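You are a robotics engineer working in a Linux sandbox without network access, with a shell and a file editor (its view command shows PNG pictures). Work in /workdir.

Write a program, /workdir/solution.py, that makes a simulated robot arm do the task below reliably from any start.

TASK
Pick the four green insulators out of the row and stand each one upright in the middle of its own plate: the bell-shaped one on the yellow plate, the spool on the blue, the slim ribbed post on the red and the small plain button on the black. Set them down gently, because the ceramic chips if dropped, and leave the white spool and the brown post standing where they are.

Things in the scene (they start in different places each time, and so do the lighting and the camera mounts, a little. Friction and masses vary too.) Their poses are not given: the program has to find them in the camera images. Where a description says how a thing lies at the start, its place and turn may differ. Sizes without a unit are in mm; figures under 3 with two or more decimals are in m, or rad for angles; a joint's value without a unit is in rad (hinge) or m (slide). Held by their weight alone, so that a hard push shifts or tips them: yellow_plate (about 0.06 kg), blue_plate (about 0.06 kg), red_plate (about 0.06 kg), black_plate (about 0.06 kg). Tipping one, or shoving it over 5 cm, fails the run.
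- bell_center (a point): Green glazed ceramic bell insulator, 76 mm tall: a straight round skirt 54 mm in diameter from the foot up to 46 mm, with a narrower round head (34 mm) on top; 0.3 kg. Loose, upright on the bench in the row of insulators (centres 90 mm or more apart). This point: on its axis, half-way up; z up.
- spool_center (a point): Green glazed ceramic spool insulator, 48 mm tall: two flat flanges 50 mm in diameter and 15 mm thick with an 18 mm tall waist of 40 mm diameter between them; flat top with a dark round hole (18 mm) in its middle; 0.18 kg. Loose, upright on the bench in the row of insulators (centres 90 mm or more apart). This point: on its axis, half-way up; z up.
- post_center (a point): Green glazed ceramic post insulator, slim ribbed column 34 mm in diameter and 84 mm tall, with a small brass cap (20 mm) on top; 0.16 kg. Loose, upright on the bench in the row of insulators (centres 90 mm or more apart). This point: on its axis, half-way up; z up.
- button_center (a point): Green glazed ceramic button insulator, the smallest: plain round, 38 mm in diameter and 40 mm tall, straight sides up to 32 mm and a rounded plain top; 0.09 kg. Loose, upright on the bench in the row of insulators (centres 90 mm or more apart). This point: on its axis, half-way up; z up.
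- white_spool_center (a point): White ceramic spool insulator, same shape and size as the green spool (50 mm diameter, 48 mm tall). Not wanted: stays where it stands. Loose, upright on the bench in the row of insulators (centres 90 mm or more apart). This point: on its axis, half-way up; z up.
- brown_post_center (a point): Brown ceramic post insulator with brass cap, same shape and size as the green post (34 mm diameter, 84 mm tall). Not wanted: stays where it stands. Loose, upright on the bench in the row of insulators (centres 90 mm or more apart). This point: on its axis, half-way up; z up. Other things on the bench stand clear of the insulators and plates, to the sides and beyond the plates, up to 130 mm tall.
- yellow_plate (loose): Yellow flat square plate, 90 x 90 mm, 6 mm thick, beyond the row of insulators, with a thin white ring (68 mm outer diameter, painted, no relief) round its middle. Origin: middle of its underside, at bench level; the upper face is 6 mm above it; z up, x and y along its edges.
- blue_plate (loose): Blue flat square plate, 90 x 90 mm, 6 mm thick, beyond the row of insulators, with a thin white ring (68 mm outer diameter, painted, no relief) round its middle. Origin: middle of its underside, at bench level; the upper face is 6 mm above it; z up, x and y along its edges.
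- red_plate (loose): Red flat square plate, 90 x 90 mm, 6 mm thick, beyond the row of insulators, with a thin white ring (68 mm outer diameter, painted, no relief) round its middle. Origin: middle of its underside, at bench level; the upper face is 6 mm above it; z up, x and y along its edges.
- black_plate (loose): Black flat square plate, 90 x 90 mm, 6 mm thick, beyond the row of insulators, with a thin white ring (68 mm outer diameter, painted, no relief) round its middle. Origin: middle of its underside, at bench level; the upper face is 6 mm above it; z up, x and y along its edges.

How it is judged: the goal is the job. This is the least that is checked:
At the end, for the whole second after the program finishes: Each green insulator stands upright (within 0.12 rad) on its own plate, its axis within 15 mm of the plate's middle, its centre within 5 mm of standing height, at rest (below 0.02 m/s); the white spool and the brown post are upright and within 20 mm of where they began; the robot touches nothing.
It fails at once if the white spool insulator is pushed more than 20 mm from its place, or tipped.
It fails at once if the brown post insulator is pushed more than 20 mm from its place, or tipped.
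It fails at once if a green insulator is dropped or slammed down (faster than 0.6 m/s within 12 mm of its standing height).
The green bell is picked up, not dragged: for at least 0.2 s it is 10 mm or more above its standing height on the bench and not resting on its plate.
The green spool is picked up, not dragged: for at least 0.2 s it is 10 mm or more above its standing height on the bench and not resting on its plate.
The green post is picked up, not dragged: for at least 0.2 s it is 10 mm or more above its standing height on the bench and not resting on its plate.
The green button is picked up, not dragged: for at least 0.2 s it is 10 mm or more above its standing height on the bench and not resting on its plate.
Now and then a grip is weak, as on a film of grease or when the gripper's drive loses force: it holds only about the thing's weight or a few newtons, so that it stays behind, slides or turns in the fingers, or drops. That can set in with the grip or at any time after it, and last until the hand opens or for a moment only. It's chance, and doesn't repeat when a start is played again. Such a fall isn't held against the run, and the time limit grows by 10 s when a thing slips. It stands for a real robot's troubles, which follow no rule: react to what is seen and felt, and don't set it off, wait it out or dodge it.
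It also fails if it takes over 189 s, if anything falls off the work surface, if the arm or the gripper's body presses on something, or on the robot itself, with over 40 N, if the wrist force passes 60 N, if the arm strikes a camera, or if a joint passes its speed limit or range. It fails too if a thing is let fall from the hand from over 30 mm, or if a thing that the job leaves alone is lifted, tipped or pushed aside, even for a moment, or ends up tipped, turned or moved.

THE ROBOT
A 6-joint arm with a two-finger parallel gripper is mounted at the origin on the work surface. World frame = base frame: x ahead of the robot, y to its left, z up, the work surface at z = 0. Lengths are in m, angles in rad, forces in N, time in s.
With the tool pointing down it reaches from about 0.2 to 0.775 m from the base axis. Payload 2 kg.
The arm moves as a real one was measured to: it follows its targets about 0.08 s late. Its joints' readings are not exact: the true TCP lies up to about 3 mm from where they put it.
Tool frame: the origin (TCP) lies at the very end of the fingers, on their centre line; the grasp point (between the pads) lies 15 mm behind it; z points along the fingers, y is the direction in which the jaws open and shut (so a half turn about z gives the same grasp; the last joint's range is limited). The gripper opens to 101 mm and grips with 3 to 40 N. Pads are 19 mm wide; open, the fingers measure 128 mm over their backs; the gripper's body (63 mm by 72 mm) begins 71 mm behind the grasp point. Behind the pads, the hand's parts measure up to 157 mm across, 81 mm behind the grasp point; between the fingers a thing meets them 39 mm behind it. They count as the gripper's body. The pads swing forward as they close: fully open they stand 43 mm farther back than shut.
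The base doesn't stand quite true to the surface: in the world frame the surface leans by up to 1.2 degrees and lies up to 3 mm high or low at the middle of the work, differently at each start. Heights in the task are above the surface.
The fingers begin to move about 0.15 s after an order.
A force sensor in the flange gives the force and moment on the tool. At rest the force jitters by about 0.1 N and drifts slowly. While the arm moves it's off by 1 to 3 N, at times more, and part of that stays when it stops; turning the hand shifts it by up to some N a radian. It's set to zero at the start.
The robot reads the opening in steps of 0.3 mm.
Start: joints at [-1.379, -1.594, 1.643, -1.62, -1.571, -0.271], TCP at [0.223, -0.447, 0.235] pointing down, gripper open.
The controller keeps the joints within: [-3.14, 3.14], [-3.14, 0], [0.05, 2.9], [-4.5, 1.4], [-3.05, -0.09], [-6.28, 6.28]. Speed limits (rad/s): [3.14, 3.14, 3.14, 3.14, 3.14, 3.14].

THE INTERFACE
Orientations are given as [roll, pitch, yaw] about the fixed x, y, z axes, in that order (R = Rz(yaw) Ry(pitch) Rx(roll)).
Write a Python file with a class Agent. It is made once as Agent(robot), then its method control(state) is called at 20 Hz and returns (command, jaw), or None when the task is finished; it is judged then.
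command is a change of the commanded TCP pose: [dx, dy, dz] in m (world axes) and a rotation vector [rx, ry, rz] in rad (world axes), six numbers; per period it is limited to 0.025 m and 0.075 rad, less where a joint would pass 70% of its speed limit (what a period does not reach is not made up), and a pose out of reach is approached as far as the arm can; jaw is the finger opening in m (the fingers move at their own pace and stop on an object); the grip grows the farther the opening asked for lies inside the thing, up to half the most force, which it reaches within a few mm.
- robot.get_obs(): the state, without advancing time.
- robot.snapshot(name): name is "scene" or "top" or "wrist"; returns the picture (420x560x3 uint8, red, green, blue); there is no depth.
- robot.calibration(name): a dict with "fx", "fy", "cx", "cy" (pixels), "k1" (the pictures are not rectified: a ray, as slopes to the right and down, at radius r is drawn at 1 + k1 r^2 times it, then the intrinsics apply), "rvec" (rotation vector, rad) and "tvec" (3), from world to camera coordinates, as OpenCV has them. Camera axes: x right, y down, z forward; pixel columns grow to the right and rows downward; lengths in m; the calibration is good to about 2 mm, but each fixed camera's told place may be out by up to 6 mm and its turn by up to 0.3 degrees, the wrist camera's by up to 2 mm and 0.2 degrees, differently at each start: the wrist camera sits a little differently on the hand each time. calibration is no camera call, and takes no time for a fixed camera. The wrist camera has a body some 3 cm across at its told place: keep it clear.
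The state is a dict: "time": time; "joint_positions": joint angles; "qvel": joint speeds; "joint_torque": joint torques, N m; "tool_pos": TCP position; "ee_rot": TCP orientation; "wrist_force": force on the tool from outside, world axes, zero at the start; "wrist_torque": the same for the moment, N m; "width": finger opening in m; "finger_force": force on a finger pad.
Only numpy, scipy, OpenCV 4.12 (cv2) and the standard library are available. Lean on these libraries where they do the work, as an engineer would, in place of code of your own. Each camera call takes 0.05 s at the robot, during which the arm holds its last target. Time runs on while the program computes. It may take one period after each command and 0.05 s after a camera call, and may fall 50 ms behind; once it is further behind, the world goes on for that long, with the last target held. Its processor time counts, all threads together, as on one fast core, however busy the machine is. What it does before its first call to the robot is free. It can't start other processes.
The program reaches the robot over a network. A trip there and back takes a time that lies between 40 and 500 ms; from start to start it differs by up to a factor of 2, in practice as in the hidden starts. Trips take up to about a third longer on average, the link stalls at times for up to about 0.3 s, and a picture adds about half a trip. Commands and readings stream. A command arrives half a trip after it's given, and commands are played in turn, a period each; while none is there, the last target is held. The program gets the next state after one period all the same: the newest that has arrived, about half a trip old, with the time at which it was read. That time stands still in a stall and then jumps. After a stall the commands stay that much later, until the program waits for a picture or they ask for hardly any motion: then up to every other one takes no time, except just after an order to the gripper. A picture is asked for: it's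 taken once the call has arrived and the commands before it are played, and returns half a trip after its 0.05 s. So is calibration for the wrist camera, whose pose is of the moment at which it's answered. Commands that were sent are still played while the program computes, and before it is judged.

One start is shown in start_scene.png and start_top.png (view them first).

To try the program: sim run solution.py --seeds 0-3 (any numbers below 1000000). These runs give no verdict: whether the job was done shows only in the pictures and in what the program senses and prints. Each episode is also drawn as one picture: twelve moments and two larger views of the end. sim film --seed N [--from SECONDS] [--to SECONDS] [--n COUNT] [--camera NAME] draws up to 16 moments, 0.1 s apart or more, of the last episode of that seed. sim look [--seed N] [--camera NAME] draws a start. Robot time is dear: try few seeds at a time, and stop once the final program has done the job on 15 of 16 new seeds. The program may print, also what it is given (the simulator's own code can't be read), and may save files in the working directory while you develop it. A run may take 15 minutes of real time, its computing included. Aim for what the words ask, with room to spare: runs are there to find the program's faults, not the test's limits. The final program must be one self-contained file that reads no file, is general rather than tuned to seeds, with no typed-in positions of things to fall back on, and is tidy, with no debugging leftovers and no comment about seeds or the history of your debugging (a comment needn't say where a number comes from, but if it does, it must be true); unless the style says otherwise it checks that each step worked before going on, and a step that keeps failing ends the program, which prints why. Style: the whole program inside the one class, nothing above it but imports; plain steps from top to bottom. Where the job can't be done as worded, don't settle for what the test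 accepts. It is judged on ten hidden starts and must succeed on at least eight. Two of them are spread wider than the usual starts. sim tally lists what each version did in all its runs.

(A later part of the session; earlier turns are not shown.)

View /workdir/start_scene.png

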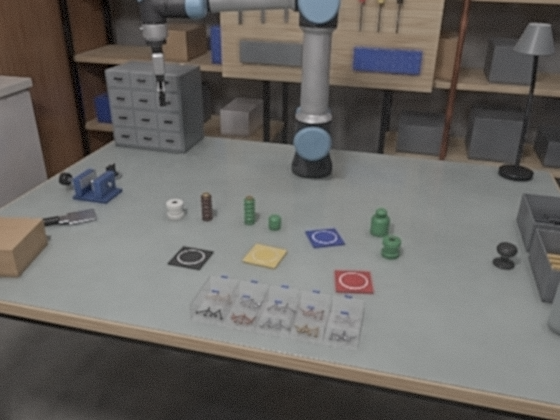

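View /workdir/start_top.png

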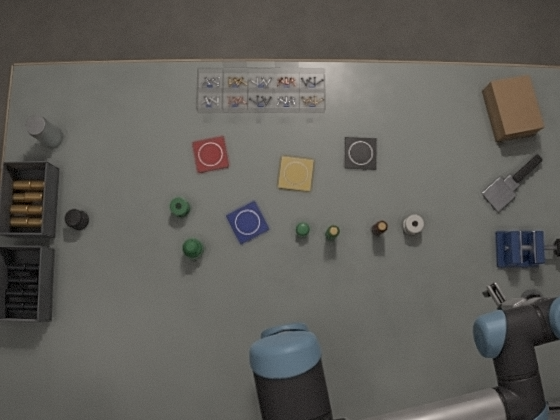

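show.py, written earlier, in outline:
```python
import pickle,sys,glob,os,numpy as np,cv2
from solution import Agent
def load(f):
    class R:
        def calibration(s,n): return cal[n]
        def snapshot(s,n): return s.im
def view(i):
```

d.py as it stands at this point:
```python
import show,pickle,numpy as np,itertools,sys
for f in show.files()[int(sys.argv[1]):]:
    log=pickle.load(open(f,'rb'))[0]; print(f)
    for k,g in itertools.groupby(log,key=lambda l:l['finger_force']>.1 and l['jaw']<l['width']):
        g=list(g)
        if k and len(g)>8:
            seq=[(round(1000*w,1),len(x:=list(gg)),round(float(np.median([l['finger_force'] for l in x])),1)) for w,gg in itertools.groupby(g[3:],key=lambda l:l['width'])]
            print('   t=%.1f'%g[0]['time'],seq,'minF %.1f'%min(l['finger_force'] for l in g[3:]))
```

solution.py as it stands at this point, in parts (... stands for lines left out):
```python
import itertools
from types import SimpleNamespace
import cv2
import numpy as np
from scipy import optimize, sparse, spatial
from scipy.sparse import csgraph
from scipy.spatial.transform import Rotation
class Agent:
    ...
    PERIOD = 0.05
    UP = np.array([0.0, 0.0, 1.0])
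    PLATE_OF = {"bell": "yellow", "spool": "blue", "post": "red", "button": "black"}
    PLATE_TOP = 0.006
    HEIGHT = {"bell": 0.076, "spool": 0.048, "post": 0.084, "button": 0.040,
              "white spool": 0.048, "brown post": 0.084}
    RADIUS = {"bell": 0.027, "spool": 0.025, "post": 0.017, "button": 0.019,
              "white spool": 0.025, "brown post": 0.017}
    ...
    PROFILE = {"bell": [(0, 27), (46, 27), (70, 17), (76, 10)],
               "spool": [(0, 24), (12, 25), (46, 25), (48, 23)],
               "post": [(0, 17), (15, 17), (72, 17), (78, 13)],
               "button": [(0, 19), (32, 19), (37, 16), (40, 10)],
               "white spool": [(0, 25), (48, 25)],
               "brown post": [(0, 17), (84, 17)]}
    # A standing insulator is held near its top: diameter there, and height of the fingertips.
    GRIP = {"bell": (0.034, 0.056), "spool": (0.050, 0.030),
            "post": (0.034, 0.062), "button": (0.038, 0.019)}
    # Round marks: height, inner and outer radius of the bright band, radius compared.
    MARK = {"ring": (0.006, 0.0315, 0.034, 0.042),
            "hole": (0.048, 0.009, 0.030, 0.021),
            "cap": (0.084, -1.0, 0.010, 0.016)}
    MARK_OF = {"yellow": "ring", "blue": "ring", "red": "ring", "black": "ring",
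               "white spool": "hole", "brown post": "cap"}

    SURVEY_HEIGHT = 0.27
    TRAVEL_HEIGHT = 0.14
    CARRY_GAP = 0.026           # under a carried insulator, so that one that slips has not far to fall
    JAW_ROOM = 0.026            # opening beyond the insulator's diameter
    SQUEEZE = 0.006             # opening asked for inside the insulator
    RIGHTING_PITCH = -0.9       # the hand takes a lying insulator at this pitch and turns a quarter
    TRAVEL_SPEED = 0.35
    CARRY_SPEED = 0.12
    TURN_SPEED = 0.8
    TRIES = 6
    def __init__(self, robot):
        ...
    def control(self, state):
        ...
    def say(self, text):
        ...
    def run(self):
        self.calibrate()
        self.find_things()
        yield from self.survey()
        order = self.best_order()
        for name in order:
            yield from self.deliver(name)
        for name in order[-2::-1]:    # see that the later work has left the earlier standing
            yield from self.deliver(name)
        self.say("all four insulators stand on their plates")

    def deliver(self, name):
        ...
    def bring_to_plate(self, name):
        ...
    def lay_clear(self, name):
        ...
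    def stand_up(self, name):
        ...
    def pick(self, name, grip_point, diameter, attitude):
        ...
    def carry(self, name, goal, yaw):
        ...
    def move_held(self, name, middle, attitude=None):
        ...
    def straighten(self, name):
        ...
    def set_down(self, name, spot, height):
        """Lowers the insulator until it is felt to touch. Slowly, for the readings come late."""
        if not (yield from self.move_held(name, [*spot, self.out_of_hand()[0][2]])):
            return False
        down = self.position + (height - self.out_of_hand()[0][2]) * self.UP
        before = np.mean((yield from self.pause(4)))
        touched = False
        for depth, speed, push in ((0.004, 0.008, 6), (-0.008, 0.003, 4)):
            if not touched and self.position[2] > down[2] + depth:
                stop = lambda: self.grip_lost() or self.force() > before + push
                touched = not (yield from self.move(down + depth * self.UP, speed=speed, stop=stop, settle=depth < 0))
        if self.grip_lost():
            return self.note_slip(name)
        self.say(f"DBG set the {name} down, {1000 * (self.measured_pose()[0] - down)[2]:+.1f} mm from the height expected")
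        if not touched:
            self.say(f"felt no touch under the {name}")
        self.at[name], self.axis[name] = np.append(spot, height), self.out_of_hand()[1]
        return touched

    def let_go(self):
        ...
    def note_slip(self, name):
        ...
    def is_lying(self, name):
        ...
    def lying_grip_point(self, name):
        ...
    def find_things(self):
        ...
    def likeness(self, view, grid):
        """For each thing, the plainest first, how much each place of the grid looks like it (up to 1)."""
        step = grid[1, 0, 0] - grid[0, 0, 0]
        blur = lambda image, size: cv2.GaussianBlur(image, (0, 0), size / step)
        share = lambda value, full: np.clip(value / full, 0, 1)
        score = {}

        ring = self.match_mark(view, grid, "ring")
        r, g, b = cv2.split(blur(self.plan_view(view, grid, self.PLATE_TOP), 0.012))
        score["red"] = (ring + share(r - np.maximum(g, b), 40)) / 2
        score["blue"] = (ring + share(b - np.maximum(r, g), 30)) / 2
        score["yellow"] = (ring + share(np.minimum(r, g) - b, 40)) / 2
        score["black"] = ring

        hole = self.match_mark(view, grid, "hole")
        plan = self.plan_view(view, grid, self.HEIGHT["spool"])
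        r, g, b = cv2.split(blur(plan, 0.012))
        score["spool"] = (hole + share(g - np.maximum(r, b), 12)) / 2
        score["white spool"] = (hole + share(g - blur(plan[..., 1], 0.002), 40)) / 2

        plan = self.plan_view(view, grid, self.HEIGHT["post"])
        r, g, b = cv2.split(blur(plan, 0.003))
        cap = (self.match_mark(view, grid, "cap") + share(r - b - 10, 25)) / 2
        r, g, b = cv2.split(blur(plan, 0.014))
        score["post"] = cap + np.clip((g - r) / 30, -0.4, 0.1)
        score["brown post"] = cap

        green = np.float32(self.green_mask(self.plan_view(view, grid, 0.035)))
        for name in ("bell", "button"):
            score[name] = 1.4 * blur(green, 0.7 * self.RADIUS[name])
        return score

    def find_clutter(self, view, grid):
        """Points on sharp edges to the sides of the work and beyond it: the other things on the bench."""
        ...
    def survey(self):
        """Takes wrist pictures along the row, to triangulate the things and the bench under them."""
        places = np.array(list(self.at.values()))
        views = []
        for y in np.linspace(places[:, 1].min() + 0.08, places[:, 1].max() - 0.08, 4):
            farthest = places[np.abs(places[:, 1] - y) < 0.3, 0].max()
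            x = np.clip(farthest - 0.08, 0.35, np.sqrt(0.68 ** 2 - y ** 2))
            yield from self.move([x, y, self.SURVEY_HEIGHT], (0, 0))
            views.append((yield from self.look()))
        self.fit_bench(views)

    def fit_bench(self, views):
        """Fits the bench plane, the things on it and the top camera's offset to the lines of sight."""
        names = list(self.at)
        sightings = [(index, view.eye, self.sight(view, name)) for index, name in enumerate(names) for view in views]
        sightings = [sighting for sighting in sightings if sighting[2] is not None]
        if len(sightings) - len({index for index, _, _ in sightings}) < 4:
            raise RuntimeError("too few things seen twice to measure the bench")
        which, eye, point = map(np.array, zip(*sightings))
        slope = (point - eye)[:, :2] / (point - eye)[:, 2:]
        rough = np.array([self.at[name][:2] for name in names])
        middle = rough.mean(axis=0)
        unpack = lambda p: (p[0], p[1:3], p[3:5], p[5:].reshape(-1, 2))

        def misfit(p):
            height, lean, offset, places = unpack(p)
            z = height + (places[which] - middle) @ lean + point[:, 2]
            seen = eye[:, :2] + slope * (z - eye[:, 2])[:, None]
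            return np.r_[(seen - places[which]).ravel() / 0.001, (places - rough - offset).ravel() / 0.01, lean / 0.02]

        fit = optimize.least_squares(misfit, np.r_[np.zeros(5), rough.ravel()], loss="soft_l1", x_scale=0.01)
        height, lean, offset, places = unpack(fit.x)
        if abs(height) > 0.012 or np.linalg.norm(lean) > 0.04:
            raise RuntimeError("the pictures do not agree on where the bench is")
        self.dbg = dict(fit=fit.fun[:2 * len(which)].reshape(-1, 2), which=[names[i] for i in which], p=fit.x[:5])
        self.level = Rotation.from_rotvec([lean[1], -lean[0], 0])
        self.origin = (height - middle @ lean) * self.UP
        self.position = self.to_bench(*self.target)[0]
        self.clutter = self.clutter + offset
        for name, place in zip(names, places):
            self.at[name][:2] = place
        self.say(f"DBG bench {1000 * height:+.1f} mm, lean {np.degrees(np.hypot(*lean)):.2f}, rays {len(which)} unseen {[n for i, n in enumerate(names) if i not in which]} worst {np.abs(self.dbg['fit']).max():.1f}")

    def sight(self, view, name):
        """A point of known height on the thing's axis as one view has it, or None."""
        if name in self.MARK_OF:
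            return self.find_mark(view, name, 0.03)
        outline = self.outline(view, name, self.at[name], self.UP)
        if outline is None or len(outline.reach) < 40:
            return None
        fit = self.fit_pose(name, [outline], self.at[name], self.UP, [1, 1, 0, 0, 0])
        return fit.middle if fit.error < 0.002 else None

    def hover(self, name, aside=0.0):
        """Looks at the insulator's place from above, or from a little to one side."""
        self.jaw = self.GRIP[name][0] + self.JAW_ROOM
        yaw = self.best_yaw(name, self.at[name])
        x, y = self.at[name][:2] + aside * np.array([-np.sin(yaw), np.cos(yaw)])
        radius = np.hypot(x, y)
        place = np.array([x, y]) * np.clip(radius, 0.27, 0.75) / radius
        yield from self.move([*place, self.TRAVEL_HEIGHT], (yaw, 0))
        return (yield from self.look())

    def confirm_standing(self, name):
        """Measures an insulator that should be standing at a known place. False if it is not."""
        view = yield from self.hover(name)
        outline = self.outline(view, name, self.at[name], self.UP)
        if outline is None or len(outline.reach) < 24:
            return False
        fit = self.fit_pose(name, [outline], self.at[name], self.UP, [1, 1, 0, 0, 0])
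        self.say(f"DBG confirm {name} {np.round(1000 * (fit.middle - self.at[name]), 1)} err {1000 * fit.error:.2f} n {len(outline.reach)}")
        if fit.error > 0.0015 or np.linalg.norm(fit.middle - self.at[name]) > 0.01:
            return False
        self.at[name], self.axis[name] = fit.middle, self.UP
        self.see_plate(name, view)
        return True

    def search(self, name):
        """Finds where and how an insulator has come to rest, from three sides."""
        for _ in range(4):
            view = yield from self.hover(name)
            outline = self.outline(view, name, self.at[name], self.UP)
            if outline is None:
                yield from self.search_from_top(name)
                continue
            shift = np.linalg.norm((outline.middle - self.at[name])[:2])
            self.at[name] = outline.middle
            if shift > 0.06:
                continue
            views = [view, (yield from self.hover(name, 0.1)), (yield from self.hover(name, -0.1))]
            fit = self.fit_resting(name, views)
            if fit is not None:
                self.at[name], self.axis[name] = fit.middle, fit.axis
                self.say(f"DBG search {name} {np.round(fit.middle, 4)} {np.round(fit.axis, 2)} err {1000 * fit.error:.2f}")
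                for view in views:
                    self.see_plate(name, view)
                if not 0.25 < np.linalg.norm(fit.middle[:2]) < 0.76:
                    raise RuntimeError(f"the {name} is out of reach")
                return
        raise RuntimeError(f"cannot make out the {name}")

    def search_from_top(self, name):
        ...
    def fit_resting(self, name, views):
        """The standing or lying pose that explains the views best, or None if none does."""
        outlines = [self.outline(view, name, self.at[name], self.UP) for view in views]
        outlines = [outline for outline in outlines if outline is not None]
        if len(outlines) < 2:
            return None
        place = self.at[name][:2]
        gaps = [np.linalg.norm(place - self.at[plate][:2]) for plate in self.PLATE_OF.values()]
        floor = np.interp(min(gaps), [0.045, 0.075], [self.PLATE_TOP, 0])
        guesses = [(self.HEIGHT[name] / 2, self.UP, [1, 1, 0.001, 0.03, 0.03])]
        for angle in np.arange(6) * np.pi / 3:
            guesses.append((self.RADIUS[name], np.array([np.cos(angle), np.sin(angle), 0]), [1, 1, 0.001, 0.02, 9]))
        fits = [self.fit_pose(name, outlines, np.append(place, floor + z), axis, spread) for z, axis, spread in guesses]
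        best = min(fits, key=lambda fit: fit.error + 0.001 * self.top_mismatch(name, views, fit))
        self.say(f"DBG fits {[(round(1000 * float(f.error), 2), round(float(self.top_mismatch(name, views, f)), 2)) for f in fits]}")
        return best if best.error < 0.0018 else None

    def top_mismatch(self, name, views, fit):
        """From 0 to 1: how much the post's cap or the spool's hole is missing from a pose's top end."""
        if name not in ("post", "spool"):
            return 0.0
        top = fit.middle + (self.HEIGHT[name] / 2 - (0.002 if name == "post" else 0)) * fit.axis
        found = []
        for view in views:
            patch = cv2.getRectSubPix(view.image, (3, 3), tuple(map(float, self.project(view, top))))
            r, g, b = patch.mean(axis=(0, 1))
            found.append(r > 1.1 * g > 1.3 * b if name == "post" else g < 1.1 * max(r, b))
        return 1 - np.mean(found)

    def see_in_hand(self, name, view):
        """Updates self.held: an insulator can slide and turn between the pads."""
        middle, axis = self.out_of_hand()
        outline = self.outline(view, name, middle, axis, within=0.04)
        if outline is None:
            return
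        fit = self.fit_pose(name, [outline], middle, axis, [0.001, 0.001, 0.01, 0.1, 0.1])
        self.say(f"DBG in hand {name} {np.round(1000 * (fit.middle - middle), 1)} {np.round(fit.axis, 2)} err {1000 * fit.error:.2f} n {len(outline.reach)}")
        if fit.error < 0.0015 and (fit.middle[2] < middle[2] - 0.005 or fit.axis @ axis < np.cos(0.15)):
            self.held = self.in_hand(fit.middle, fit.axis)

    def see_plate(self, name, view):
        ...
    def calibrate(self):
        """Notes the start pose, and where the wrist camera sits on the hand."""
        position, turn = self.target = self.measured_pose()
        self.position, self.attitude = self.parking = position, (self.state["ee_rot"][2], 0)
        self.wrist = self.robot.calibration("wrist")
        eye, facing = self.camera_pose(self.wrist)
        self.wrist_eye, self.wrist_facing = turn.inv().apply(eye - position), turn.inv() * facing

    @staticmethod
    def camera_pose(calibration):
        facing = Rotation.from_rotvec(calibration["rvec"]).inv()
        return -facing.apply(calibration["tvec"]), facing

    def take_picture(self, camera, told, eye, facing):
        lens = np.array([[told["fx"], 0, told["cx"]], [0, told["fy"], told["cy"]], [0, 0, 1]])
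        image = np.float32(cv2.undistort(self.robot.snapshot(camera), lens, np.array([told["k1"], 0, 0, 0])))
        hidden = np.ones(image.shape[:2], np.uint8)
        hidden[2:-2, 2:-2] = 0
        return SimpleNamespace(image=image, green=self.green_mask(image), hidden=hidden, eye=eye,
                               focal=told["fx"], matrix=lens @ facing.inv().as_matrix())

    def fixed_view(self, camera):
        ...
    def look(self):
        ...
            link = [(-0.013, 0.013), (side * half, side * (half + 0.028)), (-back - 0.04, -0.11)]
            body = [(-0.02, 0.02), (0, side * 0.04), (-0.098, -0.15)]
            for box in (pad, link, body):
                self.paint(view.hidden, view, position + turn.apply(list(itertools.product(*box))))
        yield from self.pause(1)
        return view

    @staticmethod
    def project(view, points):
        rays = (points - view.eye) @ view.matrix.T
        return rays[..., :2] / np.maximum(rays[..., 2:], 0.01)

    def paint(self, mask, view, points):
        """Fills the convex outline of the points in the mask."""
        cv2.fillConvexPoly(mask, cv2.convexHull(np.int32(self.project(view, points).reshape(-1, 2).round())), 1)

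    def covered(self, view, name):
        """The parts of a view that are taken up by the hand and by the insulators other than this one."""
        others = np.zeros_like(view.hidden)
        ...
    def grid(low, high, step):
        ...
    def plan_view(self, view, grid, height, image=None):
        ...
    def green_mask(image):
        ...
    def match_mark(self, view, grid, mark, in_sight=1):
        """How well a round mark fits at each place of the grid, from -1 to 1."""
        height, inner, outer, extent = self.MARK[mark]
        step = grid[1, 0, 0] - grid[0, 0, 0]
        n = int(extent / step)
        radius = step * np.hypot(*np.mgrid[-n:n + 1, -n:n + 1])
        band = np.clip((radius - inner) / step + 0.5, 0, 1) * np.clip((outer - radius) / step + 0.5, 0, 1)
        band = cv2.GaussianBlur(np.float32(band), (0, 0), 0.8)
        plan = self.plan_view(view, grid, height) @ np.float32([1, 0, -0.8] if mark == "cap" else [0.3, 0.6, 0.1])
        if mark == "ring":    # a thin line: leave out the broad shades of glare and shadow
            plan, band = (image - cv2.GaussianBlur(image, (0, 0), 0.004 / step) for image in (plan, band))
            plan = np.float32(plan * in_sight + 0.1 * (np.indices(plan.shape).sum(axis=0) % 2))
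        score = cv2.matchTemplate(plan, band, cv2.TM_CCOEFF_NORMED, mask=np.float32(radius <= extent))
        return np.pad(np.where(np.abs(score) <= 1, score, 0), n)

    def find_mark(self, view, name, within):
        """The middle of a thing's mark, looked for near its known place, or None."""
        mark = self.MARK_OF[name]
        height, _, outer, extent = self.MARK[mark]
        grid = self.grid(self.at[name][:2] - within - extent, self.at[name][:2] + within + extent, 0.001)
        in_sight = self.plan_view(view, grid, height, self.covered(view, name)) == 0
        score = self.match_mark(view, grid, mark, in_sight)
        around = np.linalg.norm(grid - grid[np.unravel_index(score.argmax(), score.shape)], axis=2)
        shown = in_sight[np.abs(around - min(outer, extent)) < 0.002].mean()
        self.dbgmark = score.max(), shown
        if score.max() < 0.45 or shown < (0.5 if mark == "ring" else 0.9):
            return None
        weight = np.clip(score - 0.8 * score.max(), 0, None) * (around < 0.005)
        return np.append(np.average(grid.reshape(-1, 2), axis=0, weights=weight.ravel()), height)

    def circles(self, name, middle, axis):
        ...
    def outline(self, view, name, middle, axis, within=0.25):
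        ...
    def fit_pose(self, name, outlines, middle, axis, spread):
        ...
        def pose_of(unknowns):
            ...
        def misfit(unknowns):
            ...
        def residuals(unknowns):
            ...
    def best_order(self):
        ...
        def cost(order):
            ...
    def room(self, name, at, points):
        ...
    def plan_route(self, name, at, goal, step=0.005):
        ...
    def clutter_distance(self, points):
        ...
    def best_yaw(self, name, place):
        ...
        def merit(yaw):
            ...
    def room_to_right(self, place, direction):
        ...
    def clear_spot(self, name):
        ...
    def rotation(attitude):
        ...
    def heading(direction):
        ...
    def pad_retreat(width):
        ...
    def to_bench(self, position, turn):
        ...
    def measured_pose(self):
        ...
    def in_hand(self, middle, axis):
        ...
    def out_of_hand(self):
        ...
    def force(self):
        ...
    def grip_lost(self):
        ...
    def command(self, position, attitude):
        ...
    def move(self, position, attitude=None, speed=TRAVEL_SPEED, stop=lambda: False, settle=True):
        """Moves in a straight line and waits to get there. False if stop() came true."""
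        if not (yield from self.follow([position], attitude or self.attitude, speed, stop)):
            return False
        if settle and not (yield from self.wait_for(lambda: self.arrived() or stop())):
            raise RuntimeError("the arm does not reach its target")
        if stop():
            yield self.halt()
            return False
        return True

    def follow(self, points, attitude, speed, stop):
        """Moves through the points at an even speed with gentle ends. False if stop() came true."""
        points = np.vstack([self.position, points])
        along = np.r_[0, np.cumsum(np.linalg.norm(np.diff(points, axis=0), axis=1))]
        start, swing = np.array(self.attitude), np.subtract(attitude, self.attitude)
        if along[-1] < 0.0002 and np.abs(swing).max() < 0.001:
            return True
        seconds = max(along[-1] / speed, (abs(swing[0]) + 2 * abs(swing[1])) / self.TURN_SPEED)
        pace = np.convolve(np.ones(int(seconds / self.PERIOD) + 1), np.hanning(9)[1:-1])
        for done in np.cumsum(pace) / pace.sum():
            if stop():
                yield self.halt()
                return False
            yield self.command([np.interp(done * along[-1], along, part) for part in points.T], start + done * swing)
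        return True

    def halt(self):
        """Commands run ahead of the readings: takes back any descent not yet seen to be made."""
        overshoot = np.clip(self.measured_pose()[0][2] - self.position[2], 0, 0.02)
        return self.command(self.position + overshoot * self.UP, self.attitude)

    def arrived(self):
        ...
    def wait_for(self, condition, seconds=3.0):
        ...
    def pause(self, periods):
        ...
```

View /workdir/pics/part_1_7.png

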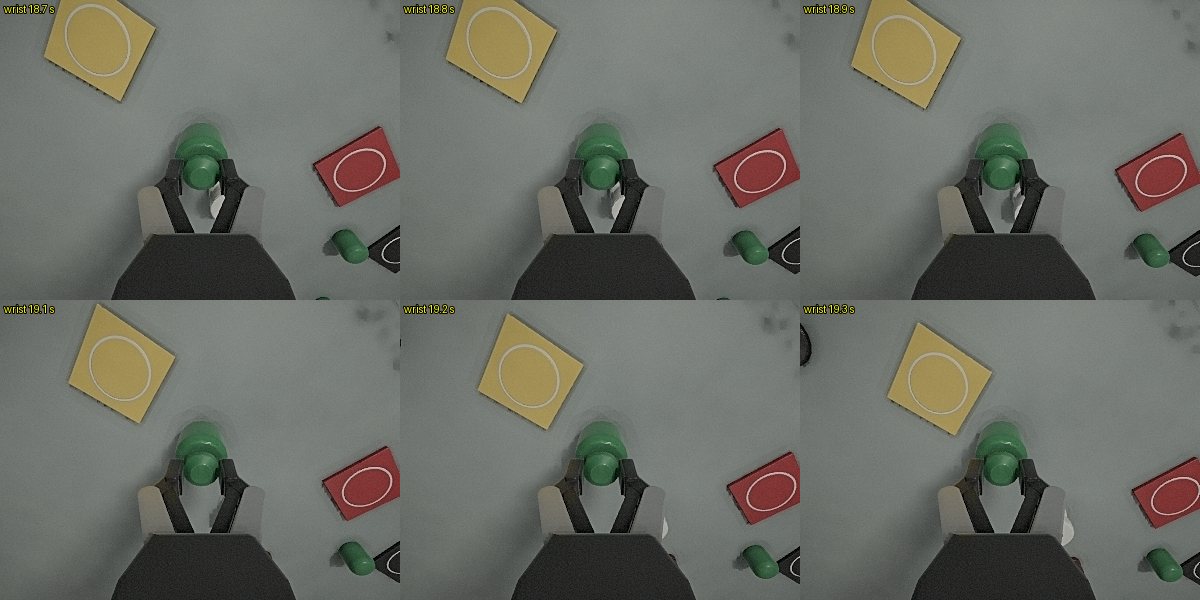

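```bash
cd /workdir; cat > off4.py <<'E'
import pickle,numpy as np,cv2,glob,show
from solution import Agent
np.set_printoptions(precision=2,suppress=True,linewidth=200)
log,shots=pickle.load(open('data/probe.pkl','rb'))
class R:
    def calibration(s,n): return {'scene':shots[1][2],'top':shots[0][2],'wrist':shots[2][2]}[n]
    def snapshot(s,n): return s.im if n=='top' else cv2.imread('data/scene_15.png')[...,::-1].copy()
B=[];S=[]
for f in sorted(glob.glob('data/top_*.png')):
    r=R(); r.im=cv2.imread(f)[...,::-1].copy(); a=Agent(r); a.state=log[0]; a.calibrate()
    grid=a.grid([0.2,-0.72],[0.86,0.72],0.002); free=np.linalg.norm(grid,axis=2)<.8; b=[];s=[]
    L=a.likeness(a.fixed_view('top'),grid)
    for n,sc in L.items():
        p=grid[free][sc[free].argmax()]; b.append(sc[free].max()); free&=np.linalg.norm(grid-p,axis=2)>.05; s.append(sc[free].max())
    B.append(b);S.append(s)
B=np.array(B);S=np.array(S);print(list(L)); print('best min',B.min(0)); print('runner max',S.max(0)); print('margin min',(B-S).min(0))
E
python3 off4.py
```

```text
['red', 'blue', 'yellow', 'black', 'spool', 'white spool', 'post', 'brown post', 'bell', 'button']
best min [0.89 0.78 0.63 0.59 0.91 0.98 0.83 0.98 0.79 0.83]
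runner max [0.58 0.53 0.54 0.36 0.85 0.93 0.7  0.86 0.68 0.11]
margin min [0.33 0.35 0.09 0.23 0.12 0.05 0.22 0.13 0.27 0.77]
```

```bash
cd /workdir; python3 - <<'E'
s=open('solution.py').read()
def rep(a,b):
    global s
    assert a in s,a
    s=s.replace(a,b)
def between(a,b,new):
    global s
    i=s.index(a); j=s.index(b,i); s=s[:i]+new+s[j:]
rep('''score["yellow"] = (ring + share(np.minimum(r, g) - b, 40)) / 2''','''score["yellow"] = 0.3 * ring + 0.7 * share(g - b - np.abs(r - g), 30)''')
between('        hole = self.match_mark(view, grid, "hole")','        plan = self.plan_view(view, grid, self.HEIGHT["post"])','')
rep('''        green = np.float32(self.green_mask(self.plan_view(view, grid, 0.035)))
''','''        hole = self.match_mark(view, grid, "hole")
        r, g, b = cv2.split(self.plan_view(view, grid, self.HEIGHT["spool"]))
        dip = lambda image: blur(image, 0.012) - blur(image, 0.002)
        green = g - np.maximum(r, b)
        score["spool"] = share(blur(green, 0.012), 8) * (hole + share(dip(green), 6)) / 2
        score["white spool"] = hole ** 3 * share(dip(g), 35)

        green = np.float32(self.green_mask(self.plan_view(view, grid, 0.035)))
''')
between('''        views = []
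        for y in np.linspace''','''        which, eye, point = map''','''        sightings = []
        for y in np.linspace(places[:, 1].min() + 0.08, places[:, 1].max() - 0.08, 4):
            farthest = places[np.abs(places[:, 1] - y) < 0.3, 0].max(initial=0.43)
            sightings += yield from self.sight_all([farthest - 0.08, y])
        for name, place in self.at.items():
            for aside in (0.1, -0.1, None):
                if any(seen == name for seen, _, _ in sightings):
                    break
                if aside is None:
                    raise RuntimeError(f"the wrist camera does not see the {name} where the fixed ones did")
                sightings += yield from self.sight_all(place[:2] + [0, aside])
        self.fit_bench(sightings)

    def sight_all(self, place):
        """Looks from above a place. Returns (name, camera, point) for each thing seen."""
        yield from self.move([*self.in_reach(place, 0.68), self.SURVEY_HEIGHT], (0, 0))
        view = yield from self.look()
        points = {name: self.sight(view, name) for name in self.at}
        return [(name, view.eye, point) for name, point in points.items() if point is not None]

    def fit_bench(self, sightings):
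        """Fits the bench plane, the things on it and the top camera's offset to the lines of sight."""
        names = list(self.at)
        if len(sightings) < len(names) + 4:
            raise RuntimeError("too few things seen twice to measure the bench")
''')
rep('''        which, eye, point = map(np.array, zip(*sightings))
''','''        which, eye, point = map(np.array, zip(*[(names.index(name), eye, point) for name, eye, point in sightings]))
''')
rep("return self.find_mark(view, name, 0.03)","return self.find_mark(view, name, 0.04)")
rep('''        outline = self.outline(view, name, self.at[name], self.UP)
        if outline is None or len(outline.reach) < 40:''','''        outline = self.outline(view, name, self.at[name], self.UP, within=0.05)
        if outline is None or len(outline.reach) < 36:''')
between("        x, y = self.at[name][:2] + aside","        return (yield from self.look())",'''        place = self.at[name][:2] + aside * np.array([-np.sin(yaw), np.cos(yaw)])
        yield from self.move([*self.in_reach(place, self.REACH), self.TRAVEL_HEIGHT], (yaw, 0))
''')
rep("if not 0.25 < np.linalg.norm(fit.middle[:2]) < 0.76:","if not 0.22 < np.linalg.norm(fit.middle[:2]) < self.REACH:")
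rep("    SURVEY_HEIGHT = 0.27\n","    REACH = 0.775\n    SURVEY_HEIGHT = 0.27\n")
rep('''    @staticmethod
    def heading(''','''    @staticmethod
    def in_reach(place, farthest):
        radius = np.linalg.norm(place)
        return np.multiply(place, np.clip(radius, 0.27, farthest) / radius)

    @staticmethod
    def heading(''')
rep("self.UP, [1, 1, 0.001, 0.03, 0.03])]","self.UP, [1, 1, 0.002, 0.1, 0.1])]")
rep("[1, 1, 0.001, 0.02, 9]","[1, 1, 0.002, 0.05, 9]")
between("        top = fit.middle + (self.HEIGHT","    def see_in_hand",'''        top = fit.middle + self.HEIGHT[name] / 2 * fit.axis
        shown = [0.0]
        for view in views:
            r, g, b = cv2.split(cv2.getRectSubPix(view.image, (9, 9), tuple(map(float, self.project(view, top)))))
            if name == "post":
                shown.append(4 * np.mean((r > 1.1 * g) & (g > 1.2 * b)))
            elif (view.eye - top) @ fit.axis > 0.25 * np.linalg.norm(view.eye - top):
                shown.append(3 * np.mean(g < 1.15 * np.maximum(r, b)))
        return 1 - min(max(shown), 1)

''')
rep("if fit.error < 0.0015 and (fit.middle[2] < middle[2] - 0.005 or fit.axis @ axis < np.cos(0.15)):","if fit.error < 0.001:")
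rep("((0.004, 0.008, 6), (-0.008, 0.003, 4))","((0.003, 0.008, 6), (-0.01, 0.003, 4))")
between("        if not (yield from self.follow([position], attitude or","    def follow",'''        attitude = attitude or self.attitude
        for _ in range(2):
            if not (yield from self.follow([position], attitude, speed, stop)):
                return False
            if not settle or (yield from self.wait_for(lambda: self.arrived() or stop())):
                if stop():
                    yield self.halt()
                    return False
                return True
            self.take_up_pose()    # the controller has cut a command short
        raise RuntimeError("the arm does not reach its target")

''')
rep('''    def halt(self):''','''    def take_up_pose(self):
        """Makes the pose at which the arm rests the target."""
        self.target = np.array(self.state["tool_pos"]), Rotation.from_euler("xyz", self.state["ee_rot"])
        self.position, turn = self.measured_pose()
        _, pitch, yaw = turn.as_euler("xyz")
        self.attitude = yaw, pitch

    def halt(self):''')
rep('''        position, turn = self.target = self.measured_pose()
        self.position, self.attitude = self.parking = position, (self.state["ee_rot"][2], 0)
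''','''        self.take_up_pose()
        self.parking = self.position, self.attitude
        position, turn = self.measured_pose()
''')
rep('''        for name in order[-2::-1]:    # see that the later work has left the earlier standing
            yield from self.deliver(name)
''','''        for name in order[-2::-1]:    # see that the later work has left the earlier standing
            if self.state["time"] < self.TIME_LIMIT - 10:
                yield from self.deliver(name)
''')
rep("    TRIES = 6\n","    TRIES = 6\n    TIME_LIMIT = 189\n")
open('solution.py','w').write(s)
E
python3 off4.py
cat > edge.txt <<'E'
_Log=Agent
class Agent(_Log):
    def run(s):
        s.calibrate(); s.find_things(); yield from s.survey()
        for n,off in (('bell',.052),('post',.05)):
            yield from s.confirm_standing(n); h=s.HEIGHT[n]; dia,tips=s.GRIP[n]; P=s.at[s.PLATE_OF[n]]
            v=s.fixed_view('top') if 0 else None
            spot=P[:2]+off*np.array(DIR[n])
            ok=yield from s.pick(n,s.at[n]+(tips-h/2)*s.UP,dia,(s.best_yaw(n,s.at[n]),0))
            if ok and (yield from s.carry(n,spot,s.best_yaw(n,P))): yield from s.straighten(n); yield from s.set_down(n,spot,h/2+.006)
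            yield from s.let_go(); s.say('--- recovery')
            yield from s.search(n)
            yield from s.deliver(n)
E
python3 show.py data/run_216436976.pkl 0 10
```

View /workdir/m.png

```text
['red', 'blue', 'yellow', 'black', 'post', 'brown post', 'spool', 'white spool', 'bell', 'button']
best min [0.89 0.78 0.61 0.59 0.83 0.98 0.91 0.87 0.79 0.83]
runner max [0.58 0.53 0.56 0.36 0.7  0.86 0.5  0.65 0.68 0.11]
margin min [0.33 0.35 0.14 0.23 0.22 0.13 0.48 0.25 0.27 0.77]
```

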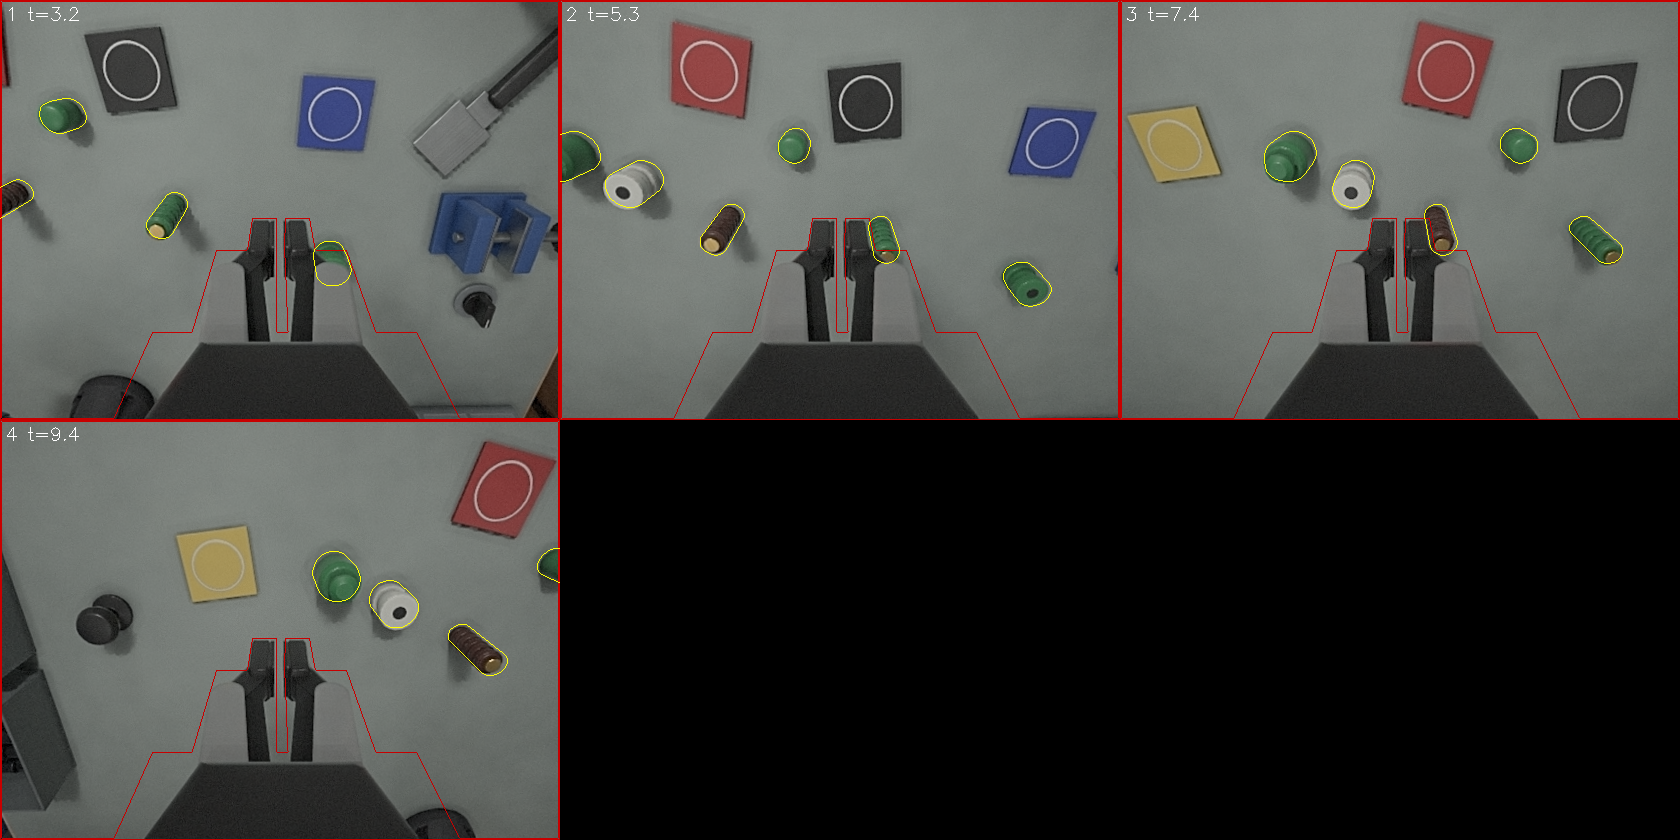

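```bash
cd /workdir; cat > off5.py <<'E'
import show,numpy as np,cv2,importlib,sys,collections
res=collections.defaultdict(list)
for f in show.files()[4:8]+show.files()[-2:]:
    a,log,shots,dbg=show.load(f)
    for i,s in enumerate(shots):
        if s['n']!='wrist': continue
        v=show.view(i)
        for n in a.MARK_OF:
            c=a.project(v,a.at[n])
            if not(40<c[0]<520 and 40<c[1]<300) or (i>4 and (s['held'] is not None or n not in a.PLATE_OF.values())): continue
            mark=a.MARK_OF[n]; h,_,o,e=a.MARK[mark]; g=a.grid(a.at[n][:2]-.04-e,a.at[n][:2]+.04+e,.001)
            ins=a.plan_view(v,g,h,a.covered(v,n))==0; sc=a.match_mark(v,g,mark,ins); d=np.linalg.norm(g-a.at[n][:2],axis=2)
            p=a.find_mark(v,n,.04)
            if a.dbgmark[1]>.5: res[n,i<=4].append((sc[d<.015].max(),sc[d>.02].max()))
for k,v in sorted(res.items()): v=np.array(v); print(k,len(v),'true min/med %.2f %.2f  false max %.2f'%(v[:,0].min(),np.median(v[:,0]),v[:,1].max()))
E
python3 off5.py
python3 - <<'E'
s=open('solution.py').read()
a='''plan = self.plan_view(view, grid, height) @ np.float32([1, 0, -0.8] if mark == "cap" else [0.3, 0.6, 0.1])'''
assert a in s
s=s.replace(a,'''plan = self.plan_view(view, grid, height) @ np.float32(mix)''')
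s=s.replace("height, inner, outer, extent = self.MARK[mark]","height, inner, outer, extent, mix = self.MARK[mark]").replace("height, _, outer, extent = self.MARK[mark]","height, _, outer, extent, _ = self.MARK[mark]")
s=s.replace('''    # Round marks: height, inner and outer radius of the bright band, radius compared.
    MARK = {"ring": (0.006, 0.0315, 0.034, 0.042),
            "hole": (0.048, 0.009, 0.030, 0.021),
            "cap": (0.084, -1.0, 0.010, 0.016)}''','''    # Round marks: height, inner and outer radius of the bright band, radius compared, mix of red, green, blue.
    MARK = {"ring": (0.006, 0.0315, 0.034, 0.042, (0, 0, 1)),
            "hole": (0.048, 0.009, 0.030, 0.021, (0.3, 0.6, 0.1)),
            "cap": (0.084, -1.0, 0.010, 0.016, (1, 0, -0.8))}''')
open('solution.py','w').write(s)
E
sed -i 's/h,_,o,e=a.MARK/h,_,o,e,_=a.MARK/' off5.py; echo; python3 off5.py; python3 off4.py
```

```text
('black', False) 18 true min/med 0.77 0.87  false max 0.12
('black', True) 15 true min/med 0.88 0.94  false max 0.13
('blue', False) 14 true min/med 0.65 0.69  false max 0.14
('blue', True) 14 true min/med 0.90 0.94  false max 0.10
('brown post', True) 13 true min/med 0.29 0.96  false max 0.75
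('red', False) 14 true min/med 0.72 0.81  false max 0.08
('red', True) 15 true min/med 0.82 0.94  false max 0.13
('white spool', True) 17 true min/med 0.38 0.98  false max 0.49
('yellow', False) 8 true min/med 0.56 0.78  false max 0.15
('yellow', True) 17 true min/med 0.69 0.80  false max 0.20

('black', False) 18 true min/med 0.77 0.87  false max 0.12
('black', True) 15 true min/med 0.88 0.94  false max 0.13
('blue', False) 14 true min/med 0.62 0.66  false max 0.15
('blue', True) 14 true min/med 0.86 0.91  false max 0.09
('brown post', True) 13 true min/med 0.29 0.96  false max 0.75
('red', False) 14 true min/med 0.72 0.81  false max 0.08
('red', True) 15 true min/med 0.82 0.95  false max 0.13
('white spool', True) 17 true min/med 0.38 0.98  false max 0.49
('yellow', False) 9 true min/med 0.58 0.89  false max 0.11
('yellow', True) 17 true min/med 0.76 0.91  false max 0.16
['red', 'blue', 'yellow', 'black', 'post', 'brown post', 'spool', 'white spool', 'bell', 'button']
best min [0.89 0.78 0.63 0.59 0.83 0.98 0.91 0.87 0.79 0.83]
runner max [0.67 0.54 0.56 0.36 0.7  0.86 0.5  0.65 0.68 0.11]
margin min [0.27 0.35 0.17 0.23 0.22 0.13 0.48 0.25 0.27 0.77]
```

```bash
cd /workdir; python3 - <<'E'
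s=open('solution.py').read()
def rep(a,b):
    global s
    assert a in s,a
    s=s.replace(a,b)
rep("0.042, (0, 0, 1))","0.042, (0.2, 0.2, 0.6))")
rep("share(g - b - np.abs(r - g), 30)","share(g - b - np.abs(r - g), 20)")
rep('''        if score.max() < 0.45 or shown < (0.5 if mark == "ring" else 0.9):''','''        least_score, least_shown = (0.4, 0.45) if mark == "ring" else (0.8, 0.9)
        if score.max() < least_score or shown < least_shown:''')
open('solution.py','w').write(s)
E
python3 off4.py; cat solution.py wrap.txt > dev.py; (cat dev.py edge.txt; echo "DIR={'bell':(-1,0),'post':(-1,0)}") > knock.py; sim run knock.py --seeds 7; python3 d.py -1; python3 show.py -1 10 200
```

View /workdir/m.png

```text
['red', 'blue', 'yellow', 'black', 'post', 'brown post', 'spool', 'white spool', 'bell', 'button']
best min [0.89 0.78 0.78 0.59 0.83 0.98 0.91 0.87 0.79 0.83]
runner max [0.64 0.54 0.74 0.36 0.7  0.86 0.5  0.65 0.68 0.11]
margin min [0.29 0.35 0.05 0.23 0.22 0.13 0.48 0.25 0.27 0.77]
seed 7: ran (145.42 s, 1.17 s of it while the program computed)
  peaks (forces smoothed over 0.04 s; joint_speed as a share of its limit): {'wrist_N': 35.42, 'joint_speed': 0.35}
  printed:
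    data/run_217178090.pkl
    [ 10.2 s] DBG bench +3.1 mm, lean 1.06, rays 23 unseen [] worst 0.7
    [ 12.8 s] DBG confirm bell [0.1 0.1 0. ] err 0.24 n 48
    [ 20.9 s] DBG in hand bell [-0.6  0.7 -1.5] [0.01 0.01 1.  ] err 0.18 n 35
    [ 25.8 s] DBG set the bell down, -0.4 mm from the height expected
    [ 27.4 s] --- recovery
    [ 32.3 s] DBG fits [(0.25, 0.0), (4.22, 0.0), (4.41, 0.0), (6.56, 0.0), (4.14, 0.0), (4.17, 0.0), (4.41, 0.0)]
    [ 32.3 s] DBG search bell [0.4989 0.3964 0.0424] [-0.19 -0.02  0.98] err 0.25
    [ 32.3 s] DBG plate yellow [ 0.  -0.8]
    [ 32.3 s] DBG plate yellow [ 0.1 -0.2]
    [ 32.3 s] DBG plate yellow [-0.4  0.5]
    [ 34.1 s] DBG confirm bell [ 1.1 -0.3  0. ] err 1.30 n 48
    [ 34.1 s] DBG plate yellow [ 0.1 -0.2]
    [ 41.4 s] DBG in hand bell [ 0.8 -1.6  1.8] [-0.14  0.02  0.99] err 0.35 n 42
    [ 45.0 s] DBG set the bell down, +6.2 mm from the height expected
    [ 48.0 s] DBG confirm bell [-0.1 -0.8  0. ] err 0.45 n 48
    [ 48.0 s] DBG plate yellow [ 1.5 -0.2]
    [ 48.0 s] the bell stands 1.7 mm from the middle of the yellow plate
    [ 51.1 s] DBG confirm post [-0.7  0.2  0. ] err 0.12 n 48
    [ 60.4 s] DBG in hand post [-0.8  1.   0. ] [0.01 0.   1.  ] err 0.23 n 38
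    [ 65.1 s] DBG set the post down, +0.9 mm from the height expected
    [ 66.6 s] --- recovery
    [ 73.0 s] DBG fits [(1.04, 1.0), (0.94, 1.0), (0.95, 1.0), (0.67, 1.0), (0.67, 1.0), (0.67, 1.0), (0.94, 1.0)]
    [ 73.0 s] DBG search post [0.5388 0.0609 0.0171] [-0.97  0.22 -0.01] err 0.67
    [ 74.8 s] DBG confirm post [ 6.6 -2.2  0. ] err 6.03 n 48
    [ 79.3 s] DBG fits [(0.87, 1.0), (0.87, 1.0), (0.87, 1.0), (0.52, 1.0), (0.52, 1.0), (0.52, 1.0), (0.87, 1.0)]
    [ 79.3 s] DBG search post [0.5389 0.0609 0.0168] [-0.97  0.22  0.01] err 0.52
    [ 79.3 s] the post has fallen over: moving it into the clear
    [ 96.6 s] DBG set the post down, -0.3 mm from the height expected
    [103.9 s] DBG fits [(0.99, 1.0), (0.89, 1.0), (0.4, 1.0), (0.4, 1.0), (0.4, 1.0), (0.89, 1.0), (0.89, 1.0)]
    [103.9 s] DBG search post [0.3327 0.1406 0.0167] [-0.39  0.92  0.02] err 0.40
    [103.9 s] standing the post up
    [117.6 s] DBG in hand post [ 0.9  0.3 -1.7] [-0.03  0.06  1.  ] err 0.44 n 48
    [122.1 s] DBG set the post down, -0.2 mm from the height expected
    [127.0 s] DBG confirm post [0.8 0.1 0. ] err 0.18 n 48
    [136.7 s] DBG in hand post [0.4 0.4 0.5] [ 0.   -0.02  1.  ] err 0.26 n 41
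    [141.1 s] DBG set the post down, +1.2 mm from the height expected
    [143.8 s] DBG confirm post [0.3 0.9 0. ] err 0.27 n 48
    [143.8 s] DBG plate red [ 1.4 -0.5]
    [143.8 s] the post stands 1.8 mm from the middle of the red plate
seed 7 drawn, picture: /workdir/pics/film_13_7.png
1 run
data/run_217178090.pkl
   t=16.6 [(32.4, 12, 17.5), (32.1, 156, 18.7), (32.4, 1, 18.9)] minF 17.5
   t=38.1 [(32.4, 14, 17.3), (32.1, 110, 18.8)] minF 17.3
   t=55.2 [(32.9, 183, 18.6)] minF 17.6
   t=66.0 [(59.1, 6, 0.1)] minF 0.1
   t=84.5 [(32.9, 240, 18.6)] minF 18.1
   t=110.6 [(32.9, 214, 19.3)] minF 19.3
   t=131.2 [(32.9, 184, 18.6)] minF 17.5
```

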